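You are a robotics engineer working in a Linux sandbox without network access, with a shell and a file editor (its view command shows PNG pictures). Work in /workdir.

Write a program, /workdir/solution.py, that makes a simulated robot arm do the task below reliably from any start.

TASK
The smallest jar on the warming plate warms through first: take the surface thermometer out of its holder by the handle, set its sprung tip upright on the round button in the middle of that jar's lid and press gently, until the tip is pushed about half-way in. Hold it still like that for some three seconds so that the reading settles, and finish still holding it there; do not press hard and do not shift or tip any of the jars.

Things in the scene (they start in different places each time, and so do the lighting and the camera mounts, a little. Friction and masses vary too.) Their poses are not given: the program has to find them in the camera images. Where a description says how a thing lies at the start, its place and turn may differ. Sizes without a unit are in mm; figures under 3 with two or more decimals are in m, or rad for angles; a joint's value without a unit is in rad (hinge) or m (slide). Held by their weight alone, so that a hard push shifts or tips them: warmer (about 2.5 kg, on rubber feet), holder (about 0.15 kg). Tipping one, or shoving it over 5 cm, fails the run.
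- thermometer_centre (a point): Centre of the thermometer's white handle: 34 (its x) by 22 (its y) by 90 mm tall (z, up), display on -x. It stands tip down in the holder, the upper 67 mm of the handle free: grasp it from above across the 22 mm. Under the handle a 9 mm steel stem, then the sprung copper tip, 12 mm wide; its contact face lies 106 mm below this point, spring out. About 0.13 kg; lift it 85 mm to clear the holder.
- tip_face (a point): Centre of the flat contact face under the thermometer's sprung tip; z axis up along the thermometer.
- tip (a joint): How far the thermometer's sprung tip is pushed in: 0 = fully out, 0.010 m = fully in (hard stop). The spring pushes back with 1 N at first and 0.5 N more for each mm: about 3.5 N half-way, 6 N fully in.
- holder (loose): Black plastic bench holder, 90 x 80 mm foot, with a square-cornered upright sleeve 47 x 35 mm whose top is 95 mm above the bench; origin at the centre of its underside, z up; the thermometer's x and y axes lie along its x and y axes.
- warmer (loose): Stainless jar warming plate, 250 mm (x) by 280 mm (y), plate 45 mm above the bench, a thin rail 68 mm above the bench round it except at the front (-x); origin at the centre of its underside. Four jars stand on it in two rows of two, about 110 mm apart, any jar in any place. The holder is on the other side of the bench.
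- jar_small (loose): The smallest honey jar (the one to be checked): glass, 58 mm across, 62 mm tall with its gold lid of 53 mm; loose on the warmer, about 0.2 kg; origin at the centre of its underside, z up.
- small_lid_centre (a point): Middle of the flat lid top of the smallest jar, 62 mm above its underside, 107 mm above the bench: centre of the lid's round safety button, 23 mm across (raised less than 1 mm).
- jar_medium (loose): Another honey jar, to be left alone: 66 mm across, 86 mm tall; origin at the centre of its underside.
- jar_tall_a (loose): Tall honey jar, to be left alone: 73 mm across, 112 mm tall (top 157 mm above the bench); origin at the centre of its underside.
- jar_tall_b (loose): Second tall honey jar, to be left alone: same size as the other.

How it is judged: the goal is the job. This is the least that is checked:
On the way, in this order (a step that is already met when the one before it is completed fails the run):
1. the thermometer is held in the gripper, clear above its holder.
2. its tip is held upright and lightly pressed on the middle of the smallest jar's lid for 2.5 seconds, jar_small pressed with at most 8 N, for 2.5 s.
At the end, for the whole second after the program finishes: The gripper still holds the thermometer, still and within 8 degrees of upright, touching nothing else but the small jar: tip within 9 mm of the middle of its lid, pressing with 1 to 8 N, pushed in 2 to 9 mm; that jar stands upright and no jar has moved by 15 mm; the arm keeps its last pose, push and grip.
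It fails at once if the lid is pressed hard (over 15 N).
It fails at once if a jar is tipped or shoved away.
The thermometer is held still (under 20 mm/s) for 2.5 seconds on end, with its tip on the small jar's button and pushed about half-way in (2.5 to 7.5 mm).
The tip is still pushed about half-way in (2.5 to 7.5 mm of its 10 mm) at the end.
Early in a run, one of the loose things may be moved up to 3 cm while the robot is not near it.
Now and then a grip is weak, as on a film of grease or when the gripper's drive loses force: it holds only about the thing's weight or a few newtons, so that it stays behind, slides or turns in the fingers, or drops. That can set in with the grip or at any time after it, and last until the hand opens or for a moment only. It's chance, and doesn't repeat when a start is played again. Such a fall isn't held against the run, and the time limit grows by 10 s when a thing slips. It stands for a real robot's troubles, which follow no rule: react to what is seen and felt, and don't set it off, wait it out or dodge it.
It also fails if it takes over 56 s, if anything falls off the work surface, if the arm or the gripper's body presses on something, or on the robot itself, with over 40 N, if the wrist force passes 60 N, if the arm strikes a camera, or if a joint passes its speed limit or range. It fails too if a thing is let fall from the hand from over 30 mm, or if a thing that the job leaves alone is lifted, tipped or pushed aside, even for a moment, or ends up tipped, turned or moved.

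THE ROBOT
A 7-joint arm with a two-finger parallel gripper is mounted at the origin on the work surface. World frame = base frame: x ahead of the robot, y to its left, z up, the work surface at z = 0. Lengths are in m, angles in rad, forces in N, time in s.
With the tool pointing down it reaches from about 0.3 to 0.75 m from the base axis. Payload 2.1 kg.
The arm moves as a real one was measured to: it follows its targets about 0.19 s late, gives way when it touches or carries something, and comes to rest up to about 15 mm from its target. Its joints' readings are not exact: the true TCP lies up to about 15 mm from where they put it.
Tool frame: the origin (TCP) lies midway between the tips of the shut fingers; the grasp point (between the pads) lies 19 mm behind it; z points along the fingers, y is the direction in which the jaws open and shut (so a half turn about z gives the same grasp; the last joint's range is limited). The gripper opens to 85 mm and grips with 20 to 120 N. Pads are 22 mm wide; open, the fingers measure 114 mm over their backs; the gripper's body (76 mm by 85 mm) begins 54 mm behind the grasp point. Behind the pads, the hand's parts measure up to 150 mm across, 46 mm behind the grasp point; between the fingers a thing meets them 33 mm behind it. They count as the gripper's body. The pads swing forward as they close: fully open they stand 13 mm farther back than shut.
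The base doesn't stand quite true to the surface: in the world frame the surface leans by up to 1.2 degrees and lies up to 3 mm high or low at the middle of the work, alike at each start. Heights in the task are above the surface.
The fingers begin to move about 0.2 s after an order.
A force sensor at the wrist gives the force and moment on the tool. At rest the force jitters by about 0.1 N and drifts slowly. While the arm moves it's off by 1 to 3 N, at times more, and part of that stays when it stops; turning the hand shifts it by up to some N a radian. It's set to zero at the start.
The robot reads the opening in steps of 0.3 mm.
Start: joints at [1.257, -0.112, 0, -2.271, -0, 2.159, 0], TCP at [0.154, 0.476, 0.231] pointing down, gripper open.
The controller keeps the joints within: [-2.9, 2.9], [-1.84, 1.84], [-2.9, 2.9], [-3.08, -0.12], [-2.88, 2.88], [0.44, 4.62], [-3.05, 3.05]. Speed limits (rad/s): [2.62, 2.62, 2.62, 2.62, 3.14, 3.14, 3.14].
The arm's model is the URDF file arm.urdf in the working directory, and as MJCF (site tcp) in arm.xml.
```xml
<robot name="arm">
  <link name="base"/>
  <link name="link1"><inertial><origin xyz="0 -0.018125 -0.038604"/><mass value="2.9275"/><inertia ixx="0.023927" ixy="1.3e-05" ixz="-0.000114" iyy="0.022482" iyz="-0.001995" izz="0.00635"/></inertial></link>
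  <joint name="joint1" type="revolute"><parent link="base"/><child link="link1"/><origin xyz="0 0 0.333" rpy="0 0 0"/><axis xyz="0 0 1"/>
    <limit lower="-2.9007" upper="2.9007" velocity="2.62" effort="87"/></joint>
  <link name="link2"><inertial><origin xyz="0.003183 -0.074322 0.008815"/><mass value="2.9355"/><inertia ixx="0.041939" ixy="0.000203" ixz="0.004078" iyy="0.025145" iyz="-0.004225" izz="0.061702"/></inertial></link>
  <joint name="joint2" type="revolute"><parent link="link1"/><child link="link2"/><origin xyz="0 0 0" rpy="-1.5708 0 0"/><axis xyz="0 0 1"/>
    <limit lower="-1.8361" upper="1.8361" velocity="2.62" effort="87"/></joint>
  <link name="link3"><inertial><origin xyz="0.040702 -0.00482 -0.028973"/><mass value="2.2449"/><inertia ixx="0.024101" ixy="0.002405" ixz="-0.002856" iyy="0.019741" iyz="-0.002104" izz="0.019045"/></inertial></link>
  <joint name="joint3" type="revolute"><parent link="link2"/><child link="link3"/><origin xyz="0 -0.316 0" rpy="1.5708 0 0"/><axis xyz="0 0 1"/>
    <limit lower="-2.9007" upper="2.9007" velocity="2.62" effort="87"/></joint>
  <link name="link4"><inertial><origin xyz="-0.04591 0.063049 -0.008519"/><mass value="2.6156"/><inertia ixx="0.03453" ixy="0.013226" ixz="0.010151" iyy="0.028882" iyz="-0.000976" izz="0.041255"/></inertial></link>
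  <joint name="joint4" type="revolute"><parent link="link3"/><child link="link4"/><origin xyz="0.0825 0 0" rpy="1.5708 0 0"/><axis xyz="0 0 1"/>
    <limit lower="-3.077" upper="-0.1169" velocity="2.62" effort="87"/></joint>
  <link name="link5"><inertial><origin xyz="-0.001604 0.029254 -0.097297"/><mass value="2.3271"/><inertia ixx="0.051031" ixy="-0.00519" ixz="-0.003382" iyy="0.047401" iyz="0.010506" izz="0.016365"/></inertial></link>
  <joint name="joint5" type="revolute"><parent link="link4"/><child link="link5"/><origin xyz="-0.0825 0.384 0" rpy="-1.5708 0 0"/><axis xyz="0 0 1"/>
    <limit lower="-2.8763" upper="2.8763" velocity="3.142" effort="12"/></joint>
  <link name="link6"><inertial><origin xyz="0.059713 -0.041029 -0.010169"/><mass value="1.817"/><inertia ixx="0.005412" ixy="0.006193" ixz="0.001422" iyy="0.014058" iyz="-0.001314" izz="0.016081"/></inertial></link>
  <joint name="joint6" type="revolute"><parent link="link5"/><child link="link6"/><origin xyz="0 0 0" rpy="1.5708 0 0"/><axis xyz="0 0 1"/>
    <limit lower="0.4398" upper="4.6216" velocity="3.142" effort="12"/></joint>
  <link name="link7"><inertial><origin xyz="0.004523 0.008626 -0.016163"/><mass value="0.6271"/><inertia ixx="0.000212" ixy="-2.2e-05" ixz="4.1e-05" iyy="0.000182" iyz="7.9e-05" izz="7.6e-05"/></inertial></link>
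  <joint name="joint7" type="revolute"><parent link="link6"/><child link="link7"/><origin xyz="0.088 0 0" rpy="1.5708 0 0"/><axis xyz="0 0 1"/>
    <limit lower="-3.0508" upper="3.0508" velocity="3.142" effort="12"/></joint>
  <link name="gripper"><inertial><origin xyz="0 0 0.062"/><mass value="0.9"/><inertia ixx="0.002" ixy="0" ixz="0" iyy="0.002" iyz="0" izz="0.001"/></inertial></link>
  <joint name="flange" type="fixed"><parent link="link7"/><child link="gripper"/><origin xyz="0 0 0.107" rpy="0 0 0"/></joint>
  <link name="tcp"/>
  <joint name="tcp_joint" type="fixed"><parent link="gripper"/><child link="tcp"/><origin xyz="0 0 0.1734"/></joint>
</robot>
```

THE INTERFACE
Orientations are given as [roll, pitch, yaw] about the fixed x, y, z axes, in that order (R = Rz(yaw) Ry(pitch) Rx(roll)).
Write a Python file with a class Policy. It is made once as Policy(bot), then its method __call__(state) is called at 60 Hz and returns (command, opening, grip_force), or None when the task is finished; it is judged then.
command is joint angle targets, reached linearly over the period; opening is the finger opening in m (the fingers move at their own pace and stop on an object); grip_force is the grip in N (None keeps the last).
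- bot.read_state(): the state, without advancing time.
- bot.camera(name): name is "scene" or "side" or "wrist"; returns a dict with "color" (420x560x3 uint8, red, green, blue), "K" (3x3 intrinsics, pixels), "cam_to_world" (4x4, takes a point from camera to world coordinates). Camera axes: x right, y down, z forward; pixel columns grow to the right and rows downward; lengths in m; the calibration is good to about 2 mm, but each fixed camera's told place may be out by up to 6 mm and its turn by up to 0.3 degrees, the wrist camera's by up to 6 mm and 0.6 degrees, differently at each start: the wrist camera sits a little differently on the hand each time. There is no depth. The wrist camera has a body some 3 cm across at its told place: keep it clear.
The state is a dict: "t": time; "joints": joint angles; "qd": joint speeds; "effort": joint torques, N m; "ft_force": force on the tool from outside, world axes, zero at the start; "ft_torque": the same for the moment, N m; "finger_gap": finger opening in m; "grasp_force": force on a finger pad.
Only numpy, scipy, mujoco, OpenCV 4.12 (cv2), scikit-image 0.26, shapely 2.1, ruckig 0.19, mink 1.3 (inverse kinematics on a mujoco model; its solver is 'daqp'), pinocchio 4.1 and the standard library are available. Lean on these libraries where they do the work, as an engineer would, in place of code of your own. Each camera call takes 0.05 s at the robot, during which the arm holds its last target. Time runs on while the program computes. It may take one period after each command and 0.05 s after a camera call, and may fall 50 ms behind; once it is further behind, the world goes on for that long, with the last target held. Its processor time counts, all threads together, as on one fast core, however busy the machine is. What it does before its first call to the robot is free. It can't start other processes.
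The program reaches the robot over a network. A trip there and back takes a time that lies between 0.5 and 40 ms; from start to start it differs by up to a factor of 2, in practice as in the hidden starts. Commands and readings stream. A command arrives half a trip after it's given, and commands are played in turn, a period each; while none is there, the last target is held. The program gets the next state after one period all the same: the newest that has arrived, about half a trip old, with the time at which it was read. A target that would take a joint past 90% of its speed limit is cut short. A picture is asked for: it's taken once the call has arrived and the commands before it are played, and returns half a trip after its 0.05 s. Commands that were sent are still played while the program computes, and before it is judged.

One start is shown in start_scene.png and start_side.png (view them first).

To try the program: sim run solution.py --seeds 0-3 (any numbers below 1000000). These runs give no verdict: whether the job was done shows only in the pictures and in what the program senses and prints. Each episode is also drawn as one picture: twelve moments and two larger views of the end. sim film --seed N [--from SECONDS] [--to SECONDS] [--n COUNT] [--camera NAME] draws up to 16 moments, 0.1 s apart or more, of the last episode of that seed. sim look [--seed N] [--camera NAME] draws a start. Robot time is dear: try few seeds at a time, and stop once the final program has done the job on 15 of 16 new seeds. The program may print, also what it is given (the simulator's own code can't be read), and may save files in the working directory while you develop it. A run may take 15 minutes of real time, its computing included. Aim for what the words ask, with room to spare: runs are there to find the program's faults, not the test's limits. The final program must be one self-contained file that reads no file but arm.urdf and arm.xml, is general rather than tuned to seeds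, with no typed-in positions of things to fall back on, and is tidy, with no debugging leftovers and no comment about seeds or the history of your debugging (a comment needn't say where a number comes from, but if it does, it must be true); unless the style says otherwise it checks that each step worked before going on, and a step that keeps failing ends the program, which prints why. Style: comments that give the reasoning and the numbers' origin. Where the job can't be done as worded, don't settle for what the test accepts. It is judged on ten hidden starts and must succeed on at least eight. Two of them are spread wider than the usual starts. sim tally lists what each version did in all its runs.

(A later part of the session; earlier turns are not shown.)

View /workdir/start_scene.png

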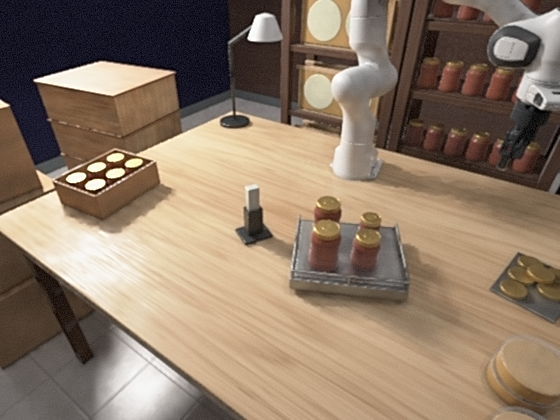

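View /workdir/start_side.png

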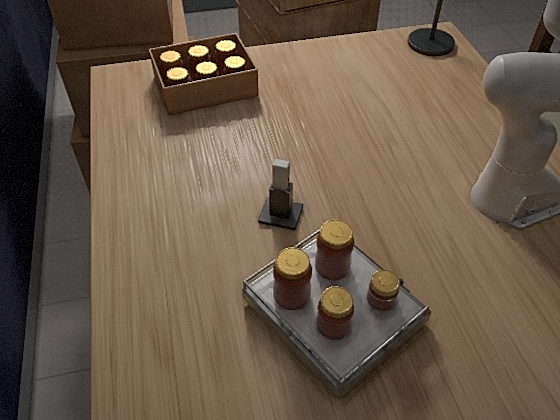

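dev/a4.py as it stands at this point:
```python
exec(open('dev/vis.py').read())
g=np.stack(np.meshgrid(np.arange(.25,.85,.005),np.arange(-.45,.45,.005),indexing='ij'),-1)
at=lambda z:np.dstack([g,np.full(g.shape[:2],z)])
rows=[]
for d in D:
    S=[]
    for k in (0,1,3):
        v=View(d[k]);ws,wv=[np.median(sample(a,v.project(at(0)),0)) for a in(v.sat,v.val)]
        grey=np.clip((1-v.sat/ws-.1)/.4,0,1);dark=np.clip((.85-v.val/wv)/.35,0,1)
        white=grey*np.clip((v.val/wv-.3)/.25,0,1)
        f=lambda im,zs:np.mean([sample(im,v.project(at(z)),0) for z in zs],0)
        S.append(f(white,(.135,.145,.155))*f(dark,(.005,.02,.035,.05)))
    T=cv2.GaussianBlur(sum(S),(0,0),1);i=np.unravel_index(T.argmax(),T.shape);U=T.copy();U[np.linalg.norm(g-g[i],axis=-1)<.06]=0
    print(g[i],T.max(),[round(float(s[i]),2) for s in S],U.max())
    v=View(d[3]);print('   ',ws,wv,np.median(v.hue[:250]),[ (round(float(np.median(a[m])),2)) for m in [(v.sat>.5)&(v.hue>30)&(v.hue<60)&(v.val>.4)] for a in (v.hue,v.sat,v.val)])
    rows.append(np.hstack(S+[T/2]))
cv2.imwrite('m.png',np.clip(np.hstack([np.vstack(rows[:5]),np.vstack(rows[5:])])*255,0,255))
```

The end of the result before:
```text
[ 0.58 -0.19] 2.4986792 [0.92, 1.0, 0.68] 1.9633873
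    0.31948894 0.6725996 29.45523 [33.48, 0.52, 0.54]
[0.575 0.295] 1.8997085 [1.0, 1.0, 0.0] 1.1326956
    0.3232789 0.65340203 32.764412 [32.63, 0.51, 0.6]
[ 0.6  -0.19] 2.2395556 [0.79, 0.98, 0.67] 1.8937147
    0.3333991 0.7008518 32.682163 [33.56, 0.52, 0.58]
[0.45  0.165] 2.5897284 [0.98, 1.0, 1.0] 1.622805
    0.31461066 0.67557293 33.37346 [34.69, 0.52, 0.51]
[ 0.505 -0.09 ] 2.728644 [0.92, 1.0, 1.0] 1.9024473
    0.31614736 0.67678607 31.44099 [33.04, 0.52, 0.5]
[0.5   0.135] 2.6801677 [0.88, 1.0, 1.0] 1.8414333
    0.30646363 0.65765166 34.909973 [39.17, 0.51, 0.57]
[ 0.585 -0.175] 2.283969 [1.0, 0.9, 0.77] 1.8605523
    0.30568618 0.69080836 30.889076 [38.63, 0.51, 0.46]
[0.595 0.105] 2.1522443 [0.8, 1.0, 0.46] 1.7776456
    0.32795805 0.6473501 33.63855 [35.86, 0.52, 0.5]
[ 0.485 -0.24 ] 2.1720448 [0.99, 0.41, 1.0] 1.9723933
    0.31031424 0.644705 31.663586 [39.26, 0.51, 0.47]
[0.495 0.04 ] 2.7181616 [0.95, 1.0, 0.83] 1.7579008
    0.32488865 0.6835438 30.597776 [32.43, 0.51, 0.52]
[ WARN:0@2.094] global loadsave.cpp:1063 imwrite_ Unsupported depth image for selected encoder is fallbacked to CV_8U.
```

```bash
cd /workdir; cat > dev/a5.py <<'E'
exec(open('dev/vis.py').read())
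rows=[]
for d in D[1:]:
    v=View(d[3]);ws=np.median(v.sat[:250]);wh=np.median(v.hue[:250])
    m=((v.sat>1.3*ws)&(v.hue>wh-3)&(v.hue<60)&(v.val>.3)).astype(np.uint8)
    m=cv2.morphologyEx(m,cv2.MORPH_CLOSE,np.ones((3,3)))
    im=v.rgb[...,::-1].copy();im[m>0]=(0,255,0);rows.append(im)
    n,lab,st,cen=cv2.connectedComponentsWithStats(m)
    for i in range(1,n):
        if st[i,4]>200:
            c=max(cv2.findContours((lab==i).astype(np.uint8),cv2.RETR_EXTERNAL,cv2.CHAIN_APPROX_NONE)[0],key=len)[:,0]
            P=v.on_plane(c,.107)[:,:2].astype(np.float32);(a,b),(w,h),_=cv2.minAreaRect(P);print('(%.3f %.3f: %.1f %.1f)'%(a,b,min(w,h)*1e3,max(w,h)*1e3),end='')
    print()
cv2.imwrite('m.png',np.vstack([np.hstack(rows[i:i+3]) for i in (0,3,6)]))
E
python dev/a5.py
```

View /workdir/m.png

```text
(0.493 -0.166: 55.4 57.8)(0.510 -0.291: 65.7 72.1)(0.606 -0.176: 47.2 51.8)(0.629 -0.305: 71.1 72.8)
(0.533 0.213: 66.2 69.5)(0.575 0.319: 67.4 73.6)(0.623 0.171: 55.1 56.8)
(0.524 -0.199: 58.4 60.1)(0.528 -0.074: 48.1 52.7)(0.657 -0.246: 72.4 74.3)(0.656 -0.075: 33.4 72.2)
(0.513 0.110: 56.4 58.7)(0.583 0.046: 46.6 50.2)(0.607 0.223: 58.6 69.6)(0.691 0.133: 69.0 71.4)
(0.384 -0.324: 31.7 56.0)(0.413 -0.217: 66.3 68.3)(0.508 -0.341: 46.5 52.4)(0.528 -0.267: 67.8 69.1)
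(0.473 0.207: 69.2 70.2)(0.464 0.289: 51.2 52.1)(0.595 0.233: 67.6 74.5)(0.598 0.324: 59.9 66.4)
(0.570 -0.103: 55.4 60.9)(0.579 -0.189: 44.4 53.4)(0.696 -0.065: 58.0 76.4)(0.716 -0.213: 43.4 78.3)
(0.462 0.214: 8.5 89.5)(0.579 0.194: 47.8 56.3)(0.595 0.105: 67.6 72.1)(0.690 0.212: 53.4 67.3)(0.713 0.097: 69.5 74.7)
(0.479 -0.316: 66.5 76.1)(0.481 -0.172: 45.0 48.0)(0.591 -0.289: 56.1 66.3)(0.606 -0.175: 68.2 72.8)
```

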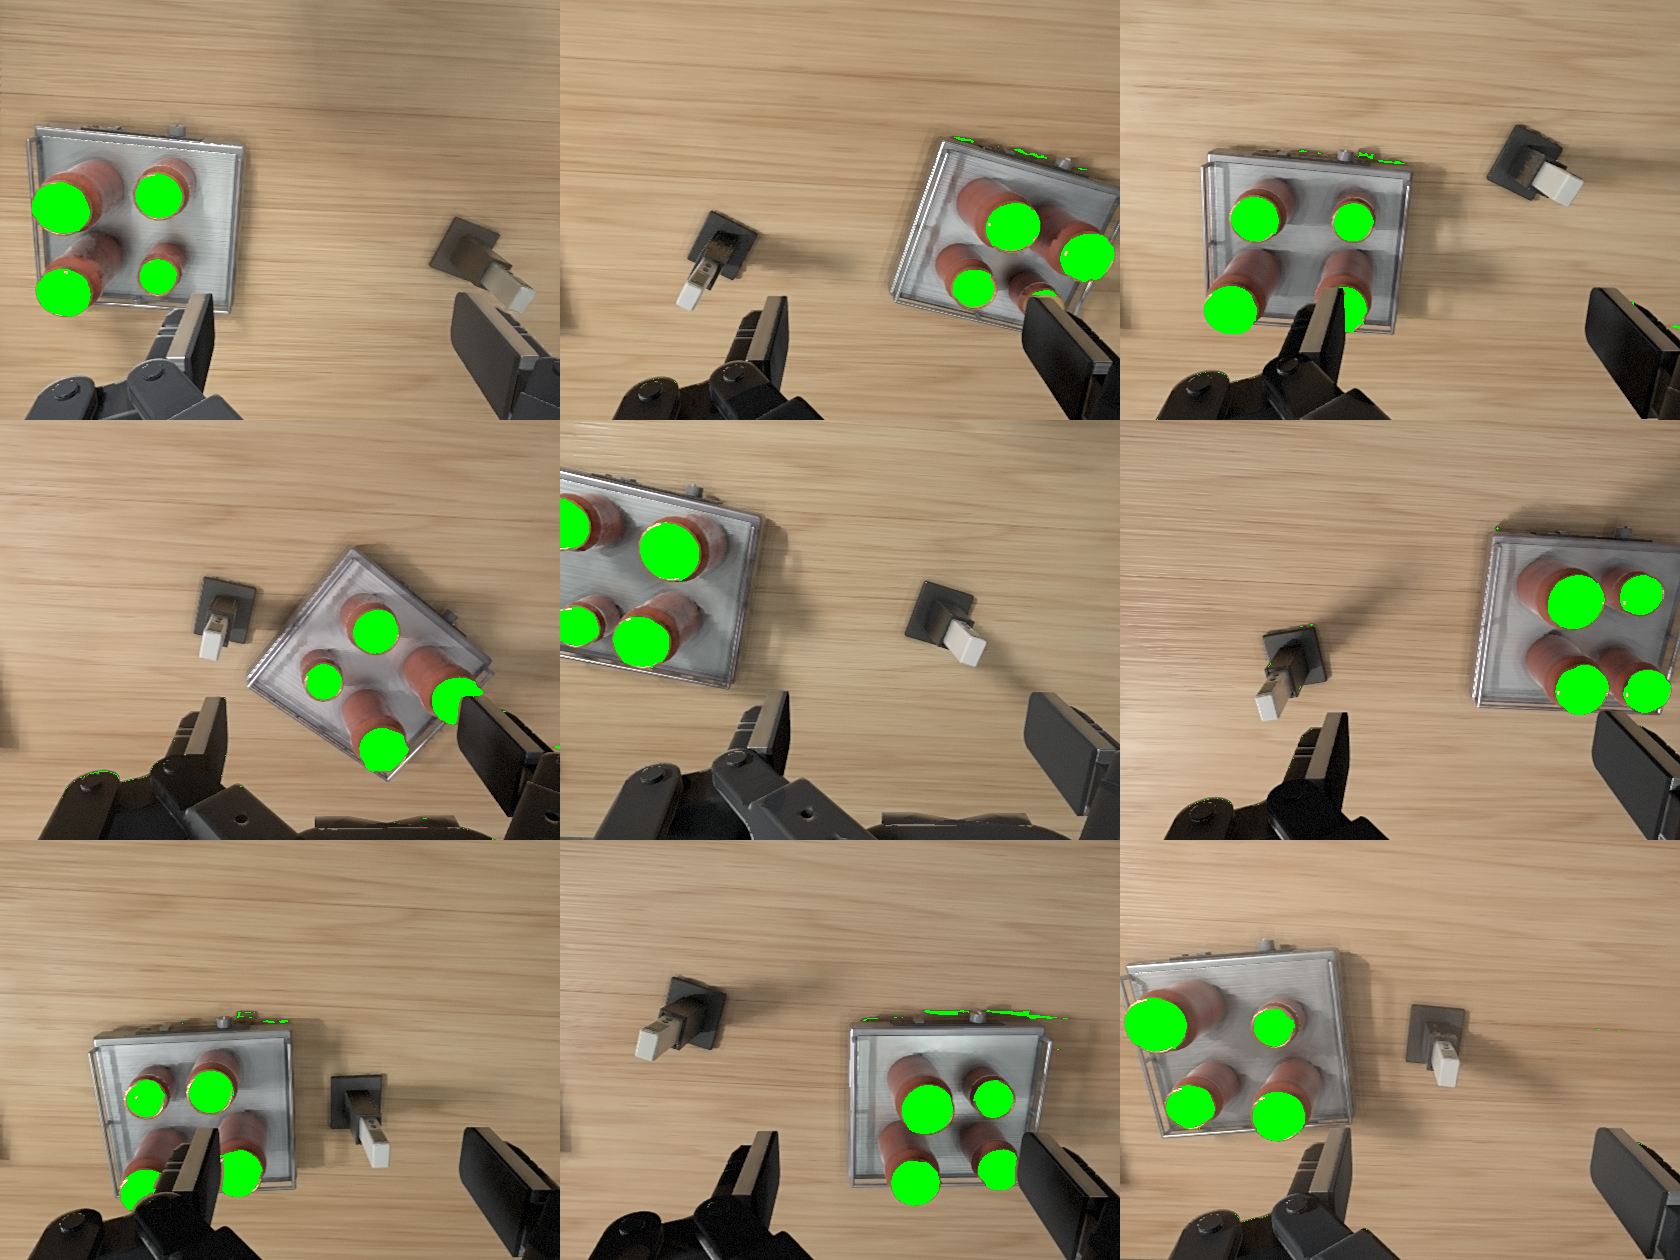

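```bash
cd /workdir; cat > dev/base.py <<'E'
from collections import deque

import cv2
import mink
import mujoco
import numpy as np
import ruckig
from scipy.optimize import least_squares
from scipy.spatial.transform import Rotation

DT = 1 / 60
UP = np.array([0.0, 0.0, 1.0])
def pose(position, rotation=np.eye(3)):
    matrix = np.eye(4)
    matrix[:3, :3], matrix[:3, 3] = rotation, position
    return matrix
def pointing_down(position, yaw):
    return pose(position, Rotation.from_euler("xyz", [np.pi, 0, yaw]).as_matrix())
def transform(matrix, points):
    return np.asarray(points) @ matrix[:3, :3].T + matrix[:3, 3]

class Arm:
    JOINT_STIFFNESS = np.array([44, 38, 49, 37, 40, 21, 13.0])
    TOOL_STIFFNESS = np.array([340, 340, 340, 13, 13, 13.0])
    FRICTION = np.array([0.86, 1.08, 0.82, 0.76, 0.79, 0.75, 0.31])
    STANDING_TORQUE = np.array([0.13, -1.3, -0.13, 0.85, 0, 0, 0])
    LAG = 12
    def __init__(self, joints):
        self.model = mujoco.MjModel.from_xml_path("arm.xml")
        self.data = mujoco.MjData(self.model)
        self.configuration = mink.Configuration(self.model, joints)
        self.tool_task = mink.FrameTask("tcp", "site", 1.0, 1.0)
        self.elbow_task = mink.PostureTask(self.model, cost=[0, 0, 0.002, 0, 0, 0, 0])
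        self.elbow_task.set_target(np.zeros(7))
        self.limits = [mink.ConfigurationLimit(self.model, min_distance_from_limits=0.06)]
        self.goal = self.tool_pose(joints)
        self.wanted = deque([joints.copy()] * (self.LAG + 1), self.LAG + 1)
        self.lean = np.zeros(7)
        self.trim = np.zeros(7)
        self.trimming = True
    def tool_pose(self, joints):
        self.data.qpos[:] = joints
        mujoco.mj_kinematics(self.model, self.data)
        return pose(self.data.site_xpos[0], self.data.site_xmat[0].reshape(3, 3))
    def command(self, joints):
        self.tool_task.set_target(mink.SE3.from_matrix(self.goal))
        for _ in range(2):
            step = mink.solve_ik(self.configuration, [self.tool_task, self.elbow_task], 1.0, "daqp", 2e-4, limits=self.limits)
            self.configuration.integrate_inplace(step, 1.0)
        wanted = self.configuration.q
        self.lean += (wanted - self.wanted[-1]) / 3e-4
        self.wanted.append(wanted)
        if self.trimming and np.abs(wanted - self.wanted[0]).max() < 0.02:
            error = self.wanted[0] - joints
            self.lean += 6 * DT * np.sign(error) * np.clip(np.abs(error) / 7e-4 - 1, 0, 1)
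            self.trim = np.clip(self.trim + 1.5 * DT * error, -0.03, 0.03)
        self.lean = np.clip(self.lean, -1, 1)
        jacobian = self.configuration.get_frame_jacobian("tcp", "site")
        stiffness = np.diag(self.JOINT_STIFFNESS) + jacobian.T * self.TOOL_STIFFNESS @ jacobian
        torque = self.STANDING_TORQUE + 0.85 * self.FRICTION * self.lean
        return wanted + self.trim + np.linalg.solve(stiffness, torque)
    def move(self, goal, speed=0.45, acceleration=0.9):
        start = self.goal
        shift = goal[:3, 3] - start[:3, 3]
        turn = Rotation.from_matrix(goal[:3, :3] @ start[:3, :3].T).as_rotvec()
        length = max(np.linalg.norm(shift), 0.3 * np.linalg.norm(turn), 1e-5)
        request, path = ruckig.InputParameter(1), ruckig.Trajectory(1)
        request.target_position = [length]
        request.max_velocity, request.max_acceleration, request.max_jerk = [speed], [acceleration], [5 * acceleration]
        ruckig.Ruckig(1).calculate(request, path)
        for t in np.arange(DT, path.duration + DT, DT):
            share = path.at_time(min(t, path.duration))[0][0] / length
            self.goal = pose(start[:3, 3] + share * shift, Rotation.from_rotvec(share * turn).as_matrix() @ start[:3, :3])
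            yield

class View:
    def __init__(self, picture, camera_pose):
        self.K, self.pose = picture["K"], camera_pose
        self.rgb = cv2.GaussianBlur(picture["color"].astype(np.float32) / 255, (0, 0), 0.9)
        self.hue, self.saturation, self.value = cv2.split(cv2.cvtColor(self.rgb, cv2.COLOR_RGB2HSV))
    def project(self, points):
        local = (points - self.pose[:3, 3]) @ self.pose[:3, :3]
        return local[..., :2] / local[..., 2:] * np.diag(self.K)[:2] + self.K[:2, 2]
    def on_plane(self, pixels, height):
        flat = (np.asarray(pixels, float) - self.K[:2, 2]) / np.diag(self.K)[:2]
        rays = flat @ self.pose[:3, :2].T + self.pose[:3, 2]
        return self.pose[:3, 3] + rays * (height - self.pose[2, 3]) / rays[..., 2:]
def sample(image, pixels):
    pixels = pixels.astype(np.float32)
    return cv2.remap(image, pixels[..., 0], pixels[..., 1], cv2.INTER_LINEAR)
def find_lids(v):
    ws=np.median(v.saturation[:280]);wh=np.median(v.hue[:280])
    m=((v.saturation>1.3*ws)&(v.hue>wh-3)&(v.hue<60)&(v.value>.3)).astype(np.uint8)
    m=cv2.morphologyEx(cv2.morphologyEx(m,cv2.MORPH_CLOSE,np.ones((3,3))),cv2.MORPH_OPEN,np.ones((7,7)))
    out=[]
    for c in cv2.findContours(m,cv2.RETR_EXTERNAL,cv2.CHAIN_APPROX_NONE)[0]:
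        xy,(w,h),_=cv2.minAreaRect(v.on_plane(c[:,0],.107)[:,:2].astype(np.float32))
        if .035<min(w,h) and max(w,h)<.1 and abs(xy[1])<.45: out.append((min(w,h),np.array(xy)))
    return sorted(out,key=lambda o:o[0])
def find_holder(views,warmer):
    g=np.stack(np.meshgrid(np.arange(.25,.85,.005),np.arange(-.45,.45,.005),indexing='ij'),-1)
    at=lambda z:np.dstack([g,np.full(g.shape[:2],z)]);S=0
    for v in views:
        ws,wv=[np.median(sample(a,v.project(at(0)))) for a in(v.saturation,v.value)]
        grey=np.clip((1-v.saturation/ws-.1)/.4,0,1);dark=np.clip((.85-v.value/wv)/.35,0,1)
        white=grey*np.clip((v.value/wv-.3)/.25,0,1)
        f=lambda im,zs:np.mean([sample(im,v.project(at(z))) for z in zs],0)
        S=S+f(white,(.135,.145,.155))*f(dark,(.005,.02,.035,.05))
    S=cv2.GaussianBlur(S,(0,0),1);S[np.linalg.norm(g-warmer,axis=-1)<.15]=0
    return g[np.unravel_index(S.argmax(),S.shape)]
E
cat dev/base.py - > dev/p3.py <<'E'
import pickle,os
class Policy:
    def __init__(s,bot):
        s.bot=bot;s.st=bot.read_state();s.arm=Arm(s.st['joints']);s.g=s.run();s.pics=[];s.log=[]
    def snap(s,n):
        c=s.bot.camera(n);c['name']=n;c['st']=s.bot.read_state();c['tool']=s.arm.tool_pose(c['st']['joints']);s.pics.append(c);return View(c,c['cam_to_world'])
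    def go(s,p,yaw):
        yield from s.arm.move(pointing_down(p,yaw))
        for i in range(30):yield
        print(round(s.st['t'],2),1e3*(s.arm.tool_pose(s.st['joints'])[:3,3]-p),s.st['joints'].round(2))
    def run(s):
        V=[s.snap('scene'),s.snap('side')]
        yield from s.go([.55,0,.54],0)
        V.append(s.snap('wrist'));L=find_lids(V[2]);print(L);w=np.mean([l[1] for l in L],0)
        h=find_holder(V,w)
        yield from s.go([w[0]+.01,w[1],.40],0)
        print(find_lids(s.snap('wrist')))
        yield from s.go([*h,.26],0);s.snap('wrist')
        yield from s.go([*h,.195],0);s.snap('wrist')
        pickle.dump((s.pics,s.log),open('dev/close/c%02d.pkl'%len(os.listdir('dev/close')),'wb'))
    def __call__(s,st):
        s.st=st
        try: next(s.g)
        except StopIteration: return None
        q=s.arm.command(st['joints']);s.log.append((q,st,s.arm.goal))
        return q,.085,None
E
mkdir -p dev/close; for s in 10 11 12 13; do sim run dev/p3.py --seeds $s; done
python -c "
import cv2,numpy as np,pickle
D=[pickle.load(open('dev/close/c%02d.pkl'%i,'rb'))[0] for i in range(4)]
cv2.imwrite('m.png',np.vstack([np.hstack([c['color'][...,::-1] for c in d[2:]]) for d in D]))"
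```

View /workdir/m.png

```text
seed 10: ran (9.58 s)
  peaks (forces smoothed over 0.04 s; joint_speed as a share of its limit): {'wrist_N': 1.76, 'joint_speed': 0.47}
  printed:
    2.88 [0.0424862  1.43889525 1.91615272] [ 0.14  0.09 -0.15 -1.22  0.01  1.32 -0.01]
    [(0.0443100705742836, array([0.47530359, 0.05540526])), (0.05305321142077446, array([0.60953254, 0.14928448])), (0.059821221977472305, array([0.58788884, 0.04471456])), (0.062028542160987854, array([0.50604701, 0.18845245]))]
    4.58 [ 0.00857307 -4.17876075  3.92752625] [ 0.18  0.01  0.01 -1.69 -0.    1.7   0.2 ]
    [(0.04855550080537796, array([0.47044858, 0.06112827])), (0.0536174513399601, array([0.60637444, 0.15244611])), (0.06235317885875702, array([0.5004617 , 0.18785696])), (0.06617242097854614, array([0.5857898 , 0.03958489]))]
    6.83 [-1.20317914  4.42021648  0.49535732] [-0.44  0.09 -0.11 -1.95  0.02  2.04 -0.56]
    8.2 [ 0.78364033  1.20573027 -1.20723523] [-0.53  0.16 -0.02 -2.03  0.01  2.2  -0.56]
seed 10 drawn, picture: /workdir/pics/film_14_10.png
1 run
seed 11: ran (9.38 s)
  peaks (forces smoothed over 0.04 s; joint_speed as a share of its limit): {'wrist_N': 1.97, 'joint_speed': 0.47}
  printed:
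    2.9 [0.02619327 1.44069736 1.87783876] [ 0.15  0.09 -0.16 -1.22  0.01  1.32 -0.01]
    [(0.04071155562996864, array([0.40539023, 0.26493335])), (0.047788720577955246, array([0.54267991, 0.29803085])), (0.055978190153837204, array([0.50791186, 0.20112458]))]
    4.85 [ 0.81101933  0.1106508  -2.15992275] [ 0.41 -0.01  0.07 -1.72  0.    1.7   0.48]
    [(0.04659191519021988, array([0.52944082, 0.30395064])), (0.05738572031259537, array([0.49825349, 0.1948563 ])), (0.06682353466749191, array([0.43424901, 0.35654616])), (0.06764458864927292, array([0.38216257, 0.24843557]))]
    6.62 [ 3.58995464 -1.1655323   3.31217694] [ 0.55  0.46  0.02 -1.42 -0.01  1.89  0.57]
    7.98 [2.43252683 0.75057093 0.48708207] [ 0.56  0.5   0.   -1.52 -0.    2.03  0.57]
seed 11 drawn, picture: /workdir/pics/film_15_11.png
1 run
seed 12: ran (10.11 s)
  peaks (forces smoothed over 0.04 s; joint_speed as a share of its limit): {'wrist_N': 1.66, 'joint_speed': 0.47}
  printed:
    2.89 [0.04268296 1.4385137  1.91629935] [ 0.14  0.09 -0.15 -1.22  0.01  1.32 -0.01]
    [(0.043791547417640686, array([ 0.49335405, -0.18303096])), (0.05233420059084892, array([ 0.6016978 , -0.22897393])), (0.06138858571648598, array([ 0.54140657, -0.33671308])), (0.06354789435863495, array([ 0.43122083, -0.29683694]))]
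    4.86 [ 1.76910389  2.71715454 -2.98337833] [-0.38  0.09 -0.08 -1.59  0.01  1.68 -0.47]
    [(0.0472223199903965, array([ 0.50250071, -0.18442394])), (0.05853548273444176, array([ 0.6126067 , -0.21739335])), (0.06526651978492737, array([ 0.55649817, -0.31186721])), (0.06891050934791565, array([ 0.44212624, -0.27208692]))]
    7.37 [-1.35335901 -1.85468722 -0.62097452] [ 0.37 -0.07  0.15 -2.14  0.01  2.07  0.52]
    8.72 [ 0.30280874  0.39968946 -1.65828764] [ 0.49  0.01  0.03 -2.23  0.    2.24  0.53]
seed 12 drawn, picture: /workdir/pics/film_16_12.png
1 run
seed 13: ran (9.7 s)
  peaks (forces smoothed over 0.04 s; joint_speed as a share of its limit): {'wrist_N': 1.69, 'joint_speed': 0.47}
  printed:
    2.9 [0.0429823  1.43829112 1.9174168 ] [ 0.14  0.09 -0.15 -1.22  0.01  1.32 -0.01]
    [(0.04742357134819031, array([ 0.53431815, -0.19032432])), (0.05368288233876228, array([ 0.5344342 , -0.32420477]))]
    4.85 [ 1.49417265  2.79924476 -1.53835227] [-0.37  0.14 -0.08 -1.53  0.01  1.66 -0.45]
    [(0.03531220182776451, array([ 0.41470355, -0.28494239])), (0.044942840933799744, array([ 0.42733991, -0.17792141])), (0.055452995002269745, array([ 0.54369593, -0.18221186])), (0.06487113237380981, array([ 0.54441249, -0.29607469]))]
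    6.94 [-0.32748876 -4.19391106 -1.23951061] [ 0.05  0.13  0.08 -1.91 -0.02  2.03  0.14]
    8.31 [ 0.65589041 -0.61208162 -1.53570741] [ 0.11  0.19  0.02 -2.   -0.01  2.19  0.13]
seed 13 drawn, picture: /workdir/pics/film_17_13.png
1 run
```

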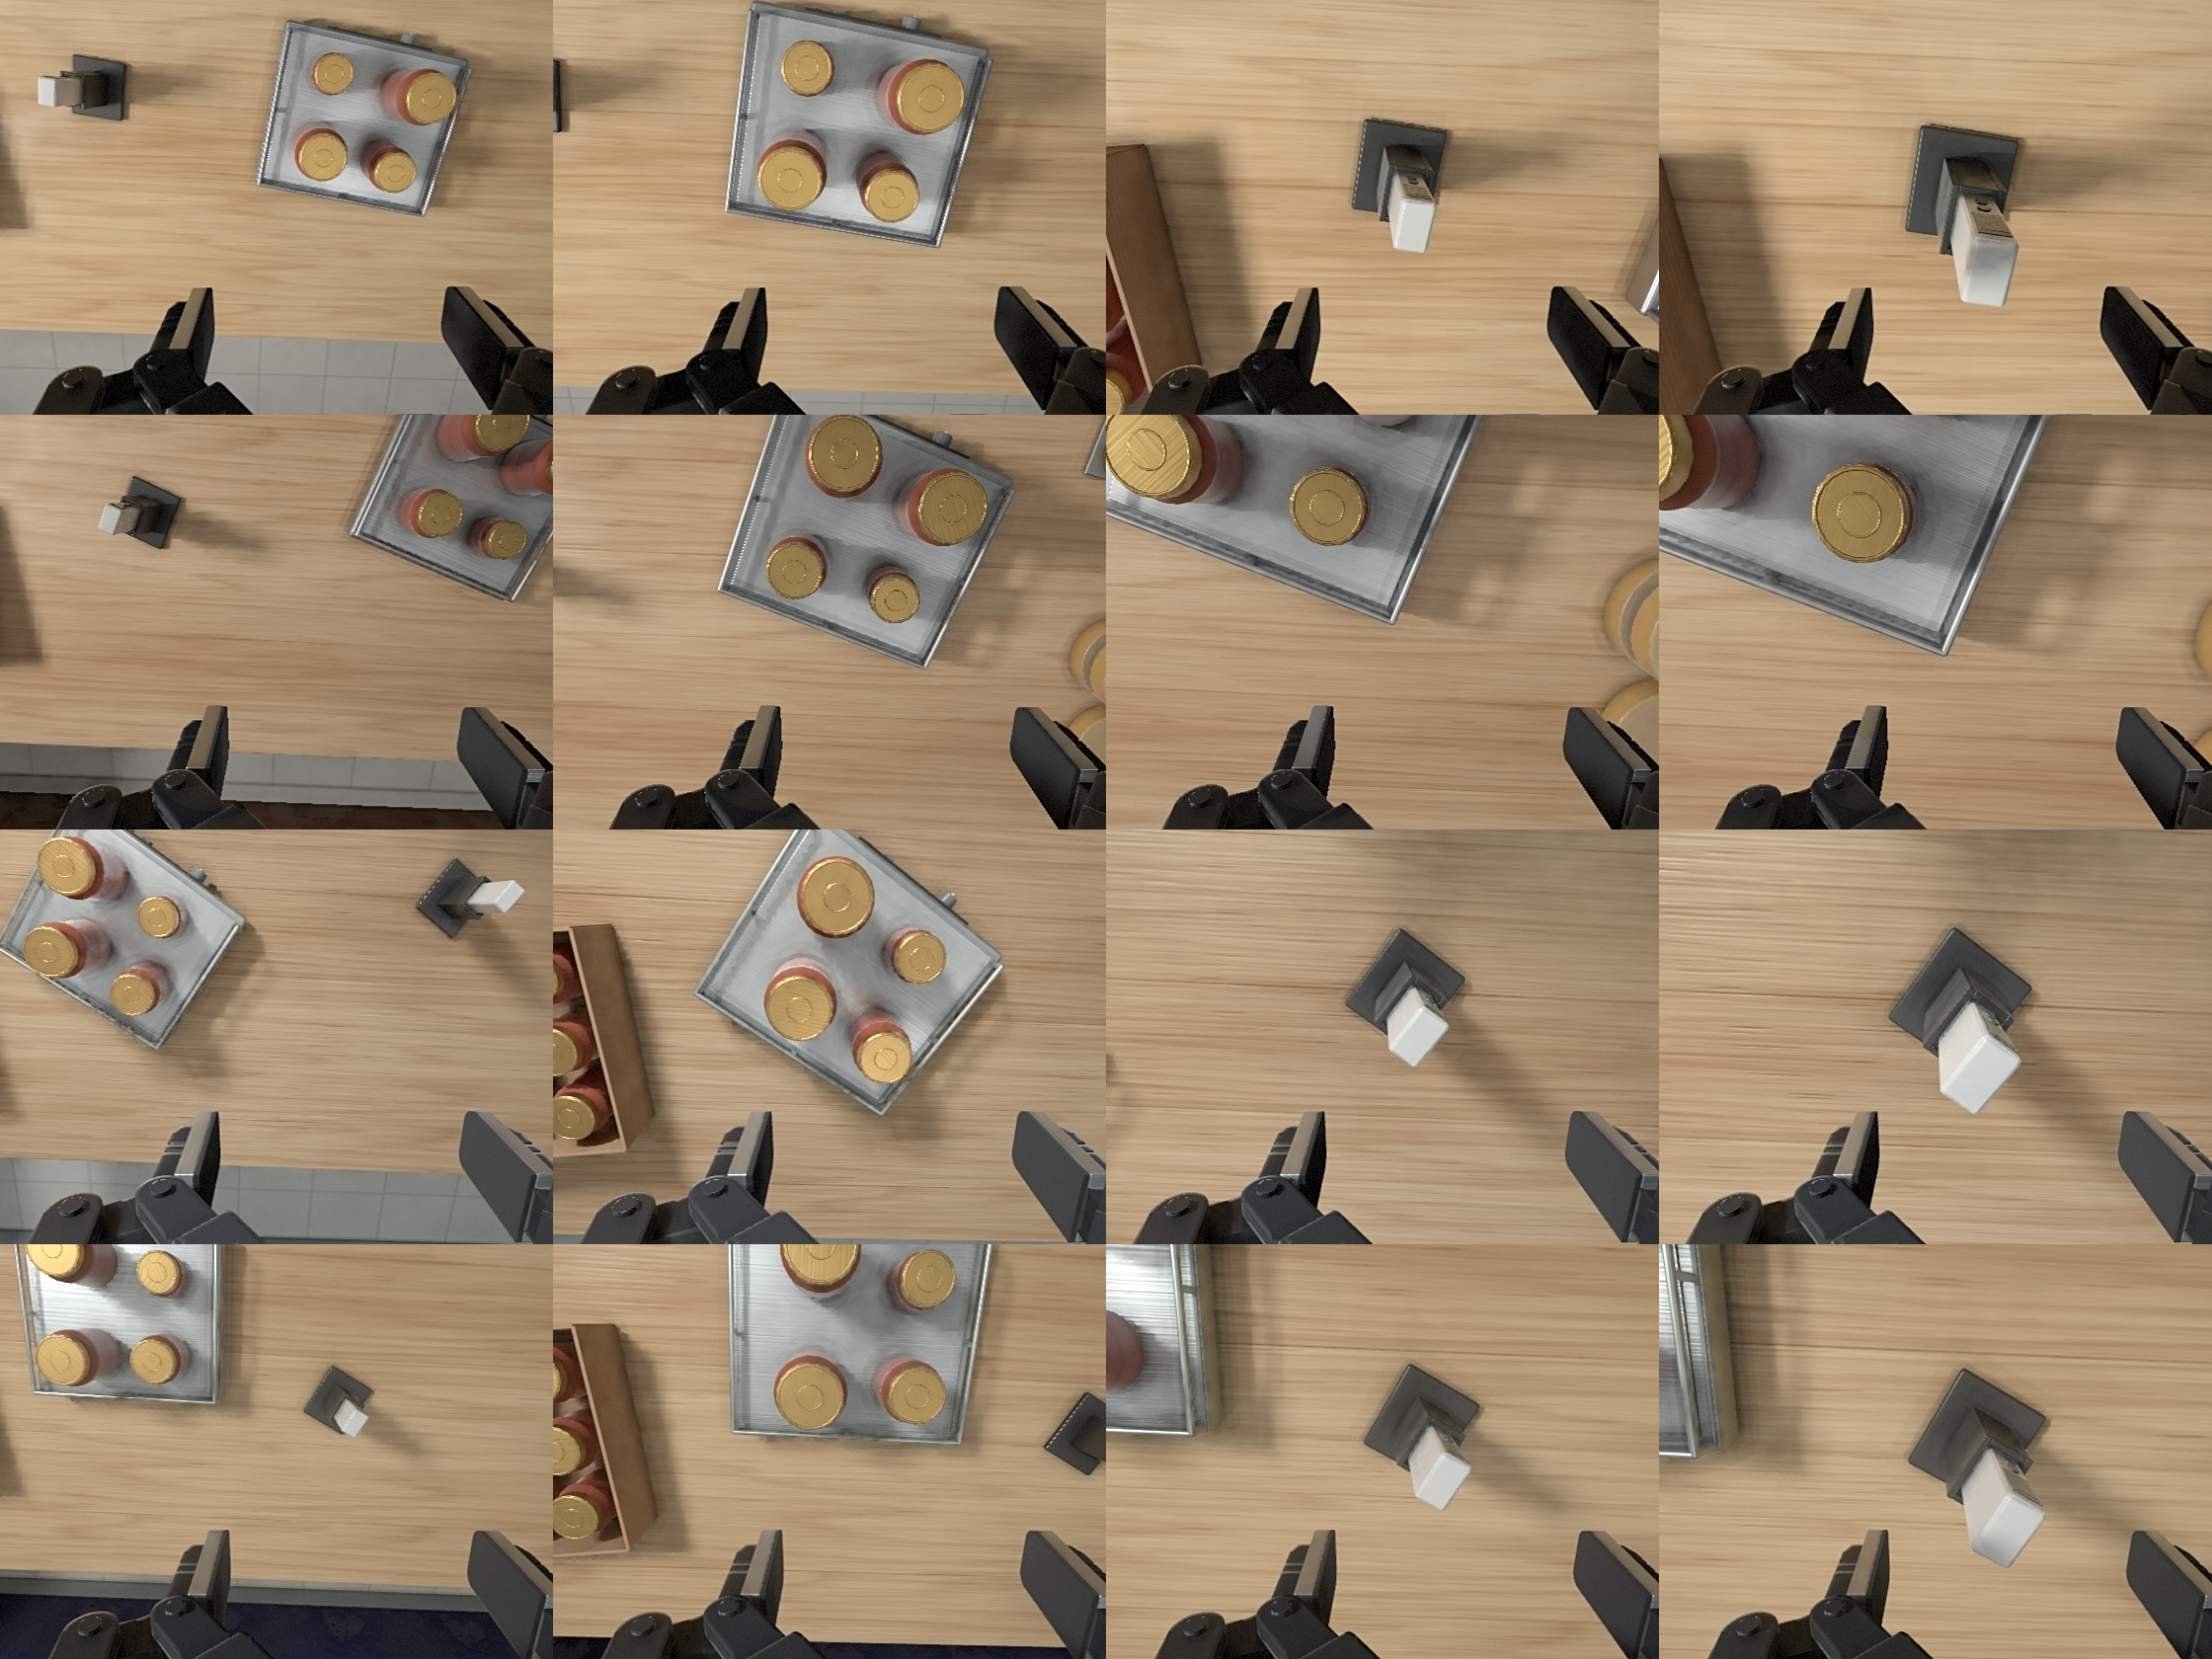

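```bash
cd /workdir; cat > dev/fit.py <<'E'
def fit_outline(view, image, outline, place, start, spread, reaches, step=0.02):
    values = np.array(start, float)
    for reach in reaches:
        points, inward = outline(place(values))
        def pixels_of(v, p=points): return view.project(transform(place(v), p))
        pixels = pixels_of(values)
        normals = inward
        offsets = np.arange(-reach - 1, reach + 1.25, 0.5)
        profile = sample(image, pixels[:, None] + offsets[:, None] * normals[:, None])
        fall = profile[:, :-4] - profile[:, 4:]
        best = fall[:, 1:-1].argmax(1) + 1
        before, peak, after = (fall[np.arange(len(best)), best + k] for k in (-1, 0, 1))
        shift = offsets[best + 2] + 0.5 * np.clip(0.5 * (after - before) / np.maximum(2 * peak - before - after, 1e-6), -0.5, 0.5)
        found, seen = pixels + shift[:, None] * normals, peak > step
        def misses(v): return np.sum((pixels_of(v) - found) * normals, 1)[seen]
        values = least_squares(lambda v: np.r_[misses(v), 0.3 * (v - start) / spread], values, x_scale=spread, loss="soft_l1" if reach>3 else "cauchy", f_scale=0.6, max_nfev=12).x
    return values, np.sum(np.abs(misses(values)) < 1) / len(points), (pixels_of(values), found[seen])

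def segments_outline(view, placed, segments, inside, count=12):
    a, b = np.moveaxis(np.asarray(segments, float), 1, 0)
    points = (a[:, None] + np.linspace(0, 1, count)[:, None] * (b - a)[:, None]).reshape(-1, 3)
    pa, pb, pi = (view.project(transform(placed, p)) for p in (a, b, np.asarray(inside, float)))
    normals = (pb - pa)[:, ::-1] * [1, -1]
    normals /= np.linalg.norm(normals, axis=1, keepdims=True)
    normals *= np.sign(np.sum(normals * (pa - pi), 1, keepdims=True))
    return points, np.repeat(normals, count, 0)
E
cat > dev/a6.py <<'E'
exec(open('dev/base.py').read());exec(open('dev/fit.py').read())
import pickle,glob,time
np.set_printoptions(precision=2,suppress=True,linewidth=200)
arm=Arm(np.array([0,0,0,-2,0,2,0.]))
D=[pickle.load(open(f,'rb'))[0] for f in sorted(glob.glob('dev/data/*'))+sorted(glob.glob('dev/close/*'))]
zt=-.013;Y=.0426
seg=[];ins=[]
for s in(1,-1):
    seg+=[[(-.006,s*Y,zt),(.006,s*Y,zt)],[(.011,s*Y,zt-.006),(.011,s*Y,zt-.026)],[(-.011,s*(Y+.0015),zt),(-.011,s*(Y+.006),zt)]];ins+=[(0,s*(Y+.002),zt-.015)]*3
R=[];ims=[]
for d in D:
  for c in [c for c in d if c['name']=='wrist']:
    mount=np.linalg.inv(arm.tool_pose(c['st']['joints']))@c['cam_to_world'];v=View(c,mount);t=time.time()
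    img=-np.log(v.rgb[...,0]+.05)
    ol=lambda P:segments_outline(v,P,seg,ins)
    pts,n=ol(np.eye(4));g=np.mgrid[-8:9,-8:9,-8:9:2].reshape(3,-1).T*1e-3
    px=v.project(pts[::3]+g[:,None]);sc=np.clip(sample(img,px-2*n[::3])-sample(img,px+2*n[::3]),-.4,.4).sum(1);g0=g[sc.argmax()]
    place=lambda x:pose(x[:3],Rotation.from_rotvec(x[3:]).as_matrix())
    x,q,dbg=fit_outline(v,img,ol,place,np.r_[g0,0,0,0],np.array([.004]*3+[.004]*3),(4,2),.05)
    print(x[:3]*1e3,np.degrees(x[3:]),round(q,2),round(time.time()-t,3),end=' | ')
  print();R.append(x)
  big=cv2.resize(c['color'][...,::-1],None,fx=4,fy=4,interpolation=cv2.INTER_CUBIC)
  for u in dbg[0]:cv2.circle(big,tuple(((u+.5)*4).astype(int)),2,(0,255,0),-1)
  ims.append(np.hstack([big[1040:,600:1040],big[1040:,1720:2160]]))
print(np.mean(R,0)*1e3,np.std(R,0)*1e3)
cv2.imwrite('m.png',np.vstack([np.hstack(ims[0:2]),np.hstack(ims[-2:])]))
E
python dev/a6.py
```

View /workdir/m.png

```text
[ 4.86 -2.11 -3.73] [-1.6   6.24  1.31] 0.85 0.054 | [ 5.71 -2.31 -2.74] [-1.21  5.23  0.36] 0.89 0.042 | 
[ 1.2   3.55 -1.92] [-0.2   0.06 -0.31] 0.81 0.042 | [ 5.86  3.54 -1.55] [-0.21  7.17 -0.12] 0.79 0.035 | 
[ 7.72 -1.17 -1.07] [0.15 7.2  0.36] 0.83 0.046 | [ 8.26 -1.41 -0.19] [0.14 7.53 0.27] 0.83 0.047 | 
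[ 2.14 -0.49 -4.13] [-0.76  6.96  0.73] 0.83 0.044 | [ 2.12 -0.65 -3.43] [-1.03  6.7   1.09] 0.76 0.044 | 
[ 2.15 -0.54  3.42] [-0.1   7.53 -0.16] 0.81 0.037 | [ 2.34 -0.63  4.15] [-0.04  7.42 -0.29] 0.85 0.038 | 
[-2.44 -1.77  0.2 ] [-2.13  4.27  1.37] 0.75 0.044 | [-1.33 -1.91  1.82] [-0.14  5.96  0.58] 0.79 0.038 | 
[ 1.26 -2.23 -4.93] [ 1.23  0.05 -0.91] 0.78 0.04 | [ 2.89 -2.29 -4.98] [-0.02  6.12 -0.56] 0.79 0.04 | 
[ 2.93  1.25 -3.1 ] [-0.11  7.19 -0.09] 0.85 0.038 | [ 3.3   1.07 -2.25] [-0.14  7.23  0.07] 0.82 0.057 | 
[ 4.72  1.65 -3.06] [0.11 7.34 0.37] 0.85 0.054 | [ 5.24  1.47 -2.13] [0.53 7.69 0.07] 0.78 0.05 | 
[ 3.26 -2.93 -2.64] [0.08 7.14 0.14] 0.83 0.038 | [ 3.59 -3.04 -1.96] [ 0.2   7.02 -0.11] 0.71 0.036 | 
[7.07 3.22 2.15] [-0.24  7.25 -0.19] 0.85 0.038 | [7.95 2.91 2.95] [-0.23  7.32 -0.15] 0.85 0.035 | [7.25 3.06 2.01] [-0.17  7.58 -0.16] 0.83 0.038 | [6.75 2.75 2.66] [-0.1   7.52 -0.2 ] 0.83 0.037 | 
[ 8.04 -2.33  0.93] [0.13 6.9  0.42] 0.86 0.038 | [ 6.68 -2.2   1.23] [-0.52  3.13  0.71] 0.68 0.041 | [ 8.48 -2.15  1.03] [0.18 7.38 0.41] 0.85 0.057 | [ 8.06 -2.11  1.55] [0.12 7.27 0.4 ] 0.86 0.07 | 
[ 1.43 -0.04 -4.07] [-0.07  6.7  -0.13] 0.83 0.065 | [ 1.65 -0.29 -3.61] [-0.07  6.92  0.06] 0.79 0.068 | [ 1.63  0.17 -4.08] [ 0.    7.18 -0.05] 0.82 0.062 | [ 1.21  0.16 -2.87] [-0.05  7.03 -0.03] 0.83 0.064 | 
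[ 1.69 -3.69 -2.53] [ 1.26  0.09 -0.46] 0.76 0.075 | [ 3.81 -3.9  -2.58] [ 0.48  7.06 -0.  ] 0.86 0.068 | [ 2.89 -3.04 -2.98] [-0.12  5.19  0.3 ] 0.81 0.066 | [ 2.52 -3.41 -1.73] [0.01 4.64 0.18] 0.78 0.068 | 
[  4.04  -0.63  -0.98  -2.39 117.85   2.15] [ 2.63  2.08  2.51  7.67 15.57  6.89]
```

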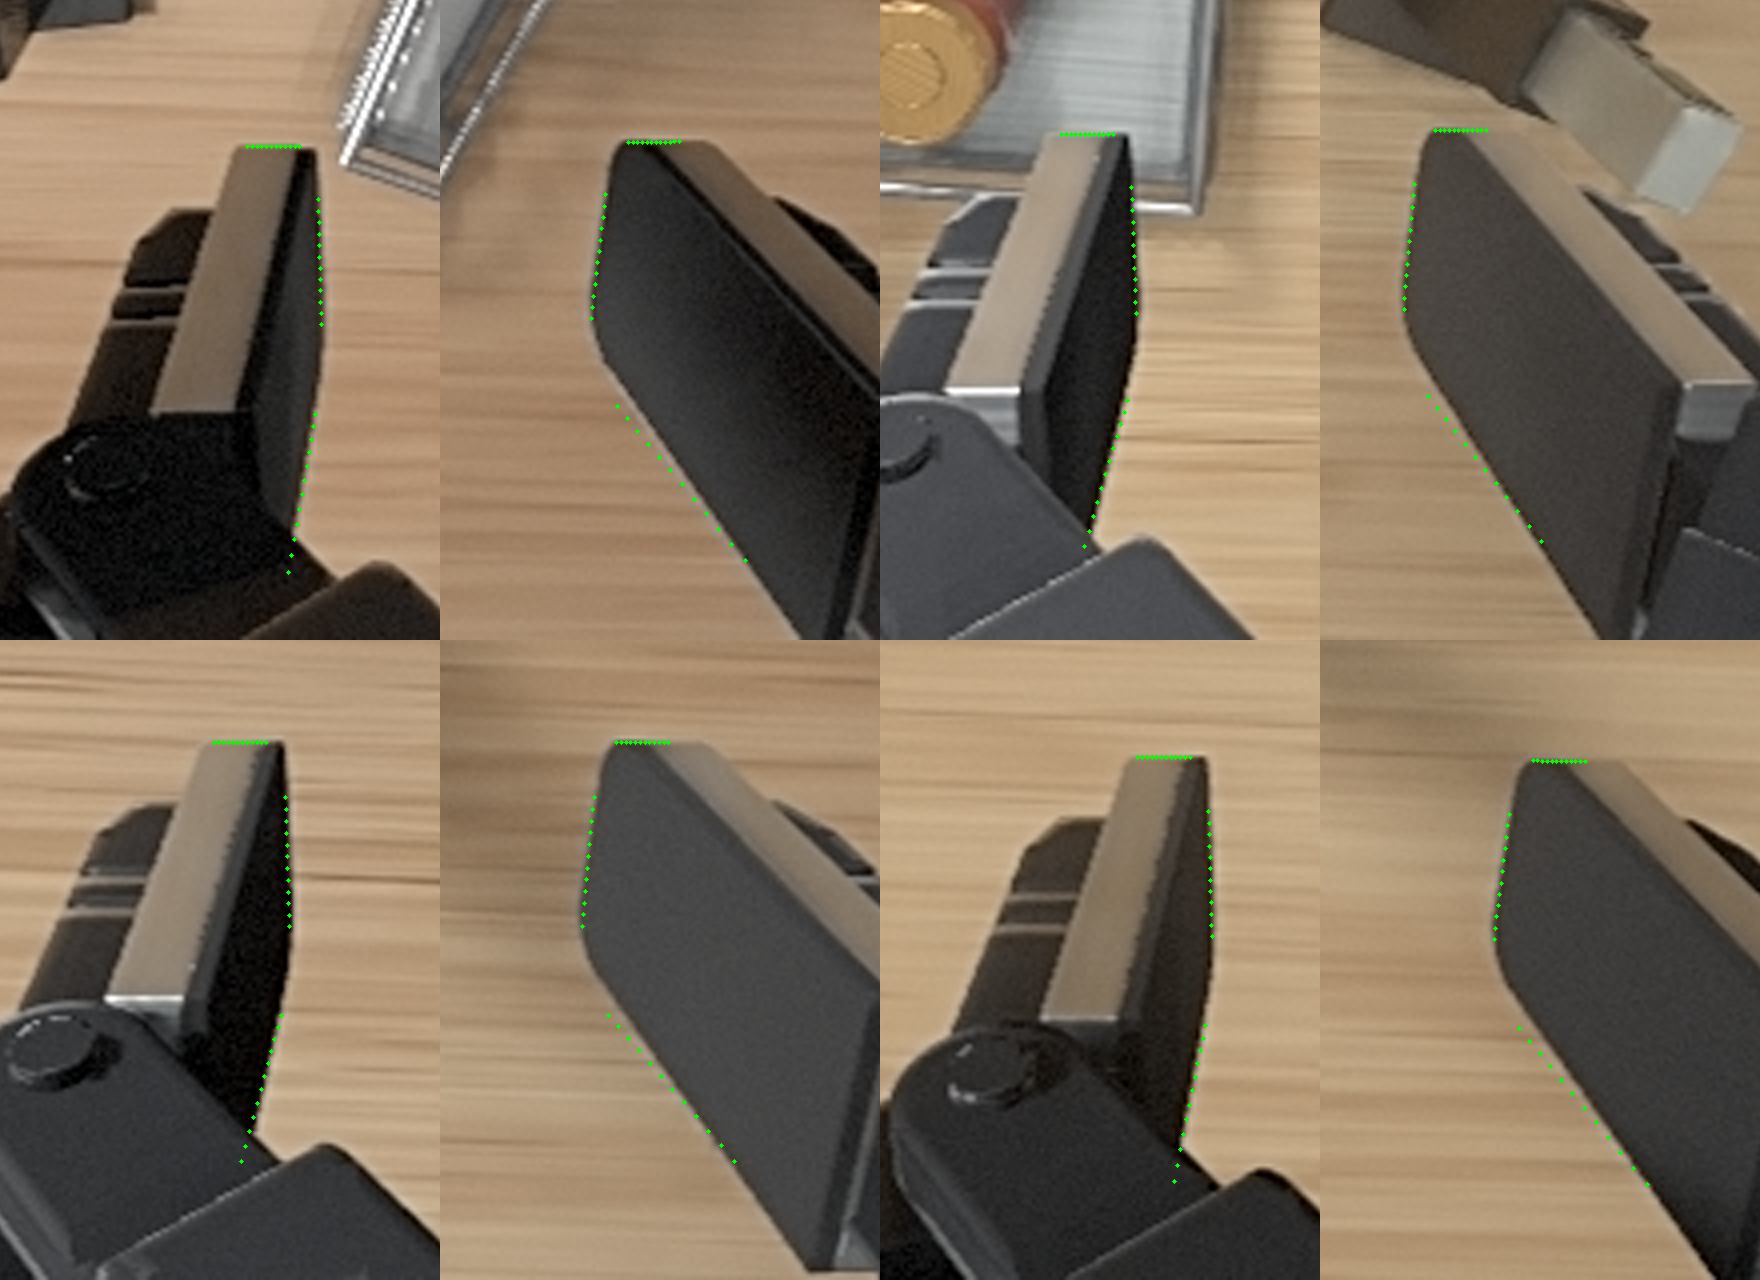

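```bash
cd /workdir; python - <<'E'
s=open('dev/fit.py').read()
a=s.index('        values = least_squares');b=s.index('    return values')
s=s[:a]+'''        def cost(v):
            m = misses(v)
            return np.r_[m / (1 + (m / (0.35*reach)) ** 2) ** 0.4, 0.5 * (v - start) / spread]
        values = least_squares(cost, values, x_scale=spread, max_nfev=8).x
'''+s[b:]
open('dev/fit.py','w').write(s)
E
cat > dev/a6.py <<'E'
exec(open('dev/base.py').read());exec(open('dev/fit.py').read())
import pickle,glob,time
np.set_printoptions(precision=2,suppress=True,linewidth=200)
arm=Arm(np.array([0,0,0,-2,0,2,0.]))
D=[pickle.load(open(f,'rb'))[0] for f in sorted(glob.glob('dev/data/*'))+sorted(glob.glob('dev/close/*'))]
zt=-.013;Y=.0426
for xf in (.0095,.009,.0085,.008):
 seg=[];ins=[]
 for s in(1,-1):
    seg+=[[(-.006,s*Y,zt),(.006,s*Y,zt)],[(xf,s*Y,zt-.005),(xf,s*Y,zt-.021)],[(-.011,s*(Y+.002),zt),(-.011,s*(Y+.006),zt)]];ins+=[(0,s*(Y+.002),zt-.015)]*3
 R=[];Q=[]
 for d in D:
    W=[c for c in d if c['name']=='wrist'];c=dict(W[0]);c['color']=np.mean([w['color'] for w in W],0)
    mount=np.linalg.inv(arm.tool_pose(c['st']['joints']))@c['cam_to_world'];v=View(c,mount);t=time.time()
    img=-v.rgb[...,0]
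    ol=lambda P:segments_outline(v,P,seg,ins)
    pts,n=ol(np.eye(4));g=np.mgrid[-8:9,-8:9,-8:9:2].reshape(3,-1).T*1e-3
    px=v.project(pts[::3]+g[:,None]);sc=np.clip(sample(img,px-2*n[::3])-sample(img,px+2*n[::3]),-.2,.2).sum(1);g0=g[sc.argmax()]
    x,q,dbg=fit_outline(v,img,ol,pose,g0,np.array([.004]*3),(4,2),.03)
    R.append(x);Q.append(q)
 print(xf,np.mean(R,0)*1e3,np.std(R,0)*1e3,np.array(Q))
 if xf==.009:print(np.array(R).T*1e3)
E
python dev/a6.py
```

```text
0.0095 [ 1.97 -0.72 -0.78] [2.49 2.16 2.56] [0.79 0.68 0.83 0.82 0.82 0.82 0.78 0.83 0.83 1.   0.67 0.83 0.86 1.  ]
0.009 [ 2.17 -0.75 -0.74] [2.49 2.14 2.52] [0.81 0.86 0.89 0.89 0.97 0.82 0.83 1.   0.94 1.   0.83 0.83 1.   1.  ]
[[ 4.31  3.53  5.97  0.71  0.04 -2.65  1.04  1.06  2.81  1.3   4.92  6.29 -0.48  1.5 ]
 [-2.57  3.32 -1.35 -0.85 -0.78 -2.03 -2.52  0.95  1.55 -3.05  3.03 -2.36 -0.21 -3.66]
 [-1.78 -1.13 -0.05 -2.51  4.53  2.17 -4.37 -1.95 -2.07 -1.77  3.09  1.46 -3.32 -2.7 ]]
0.0085 [ 2.44 -0.76 -0.55] [2.48 2.15 2.55] [0.99 0.9  0.83 0.86 0.96 0.82 0.88 1.   0.83 1.   1.   0.83 1.   1.  ]
0.008 [ 2.56 -0.78 -0.48] [2.52 2.16 2.54] [0.88 0.78 0.68 0.76 0.86 0.67 0.82 0.99 0.67 0.83 0.83 0.67 0.83 0.83]
```

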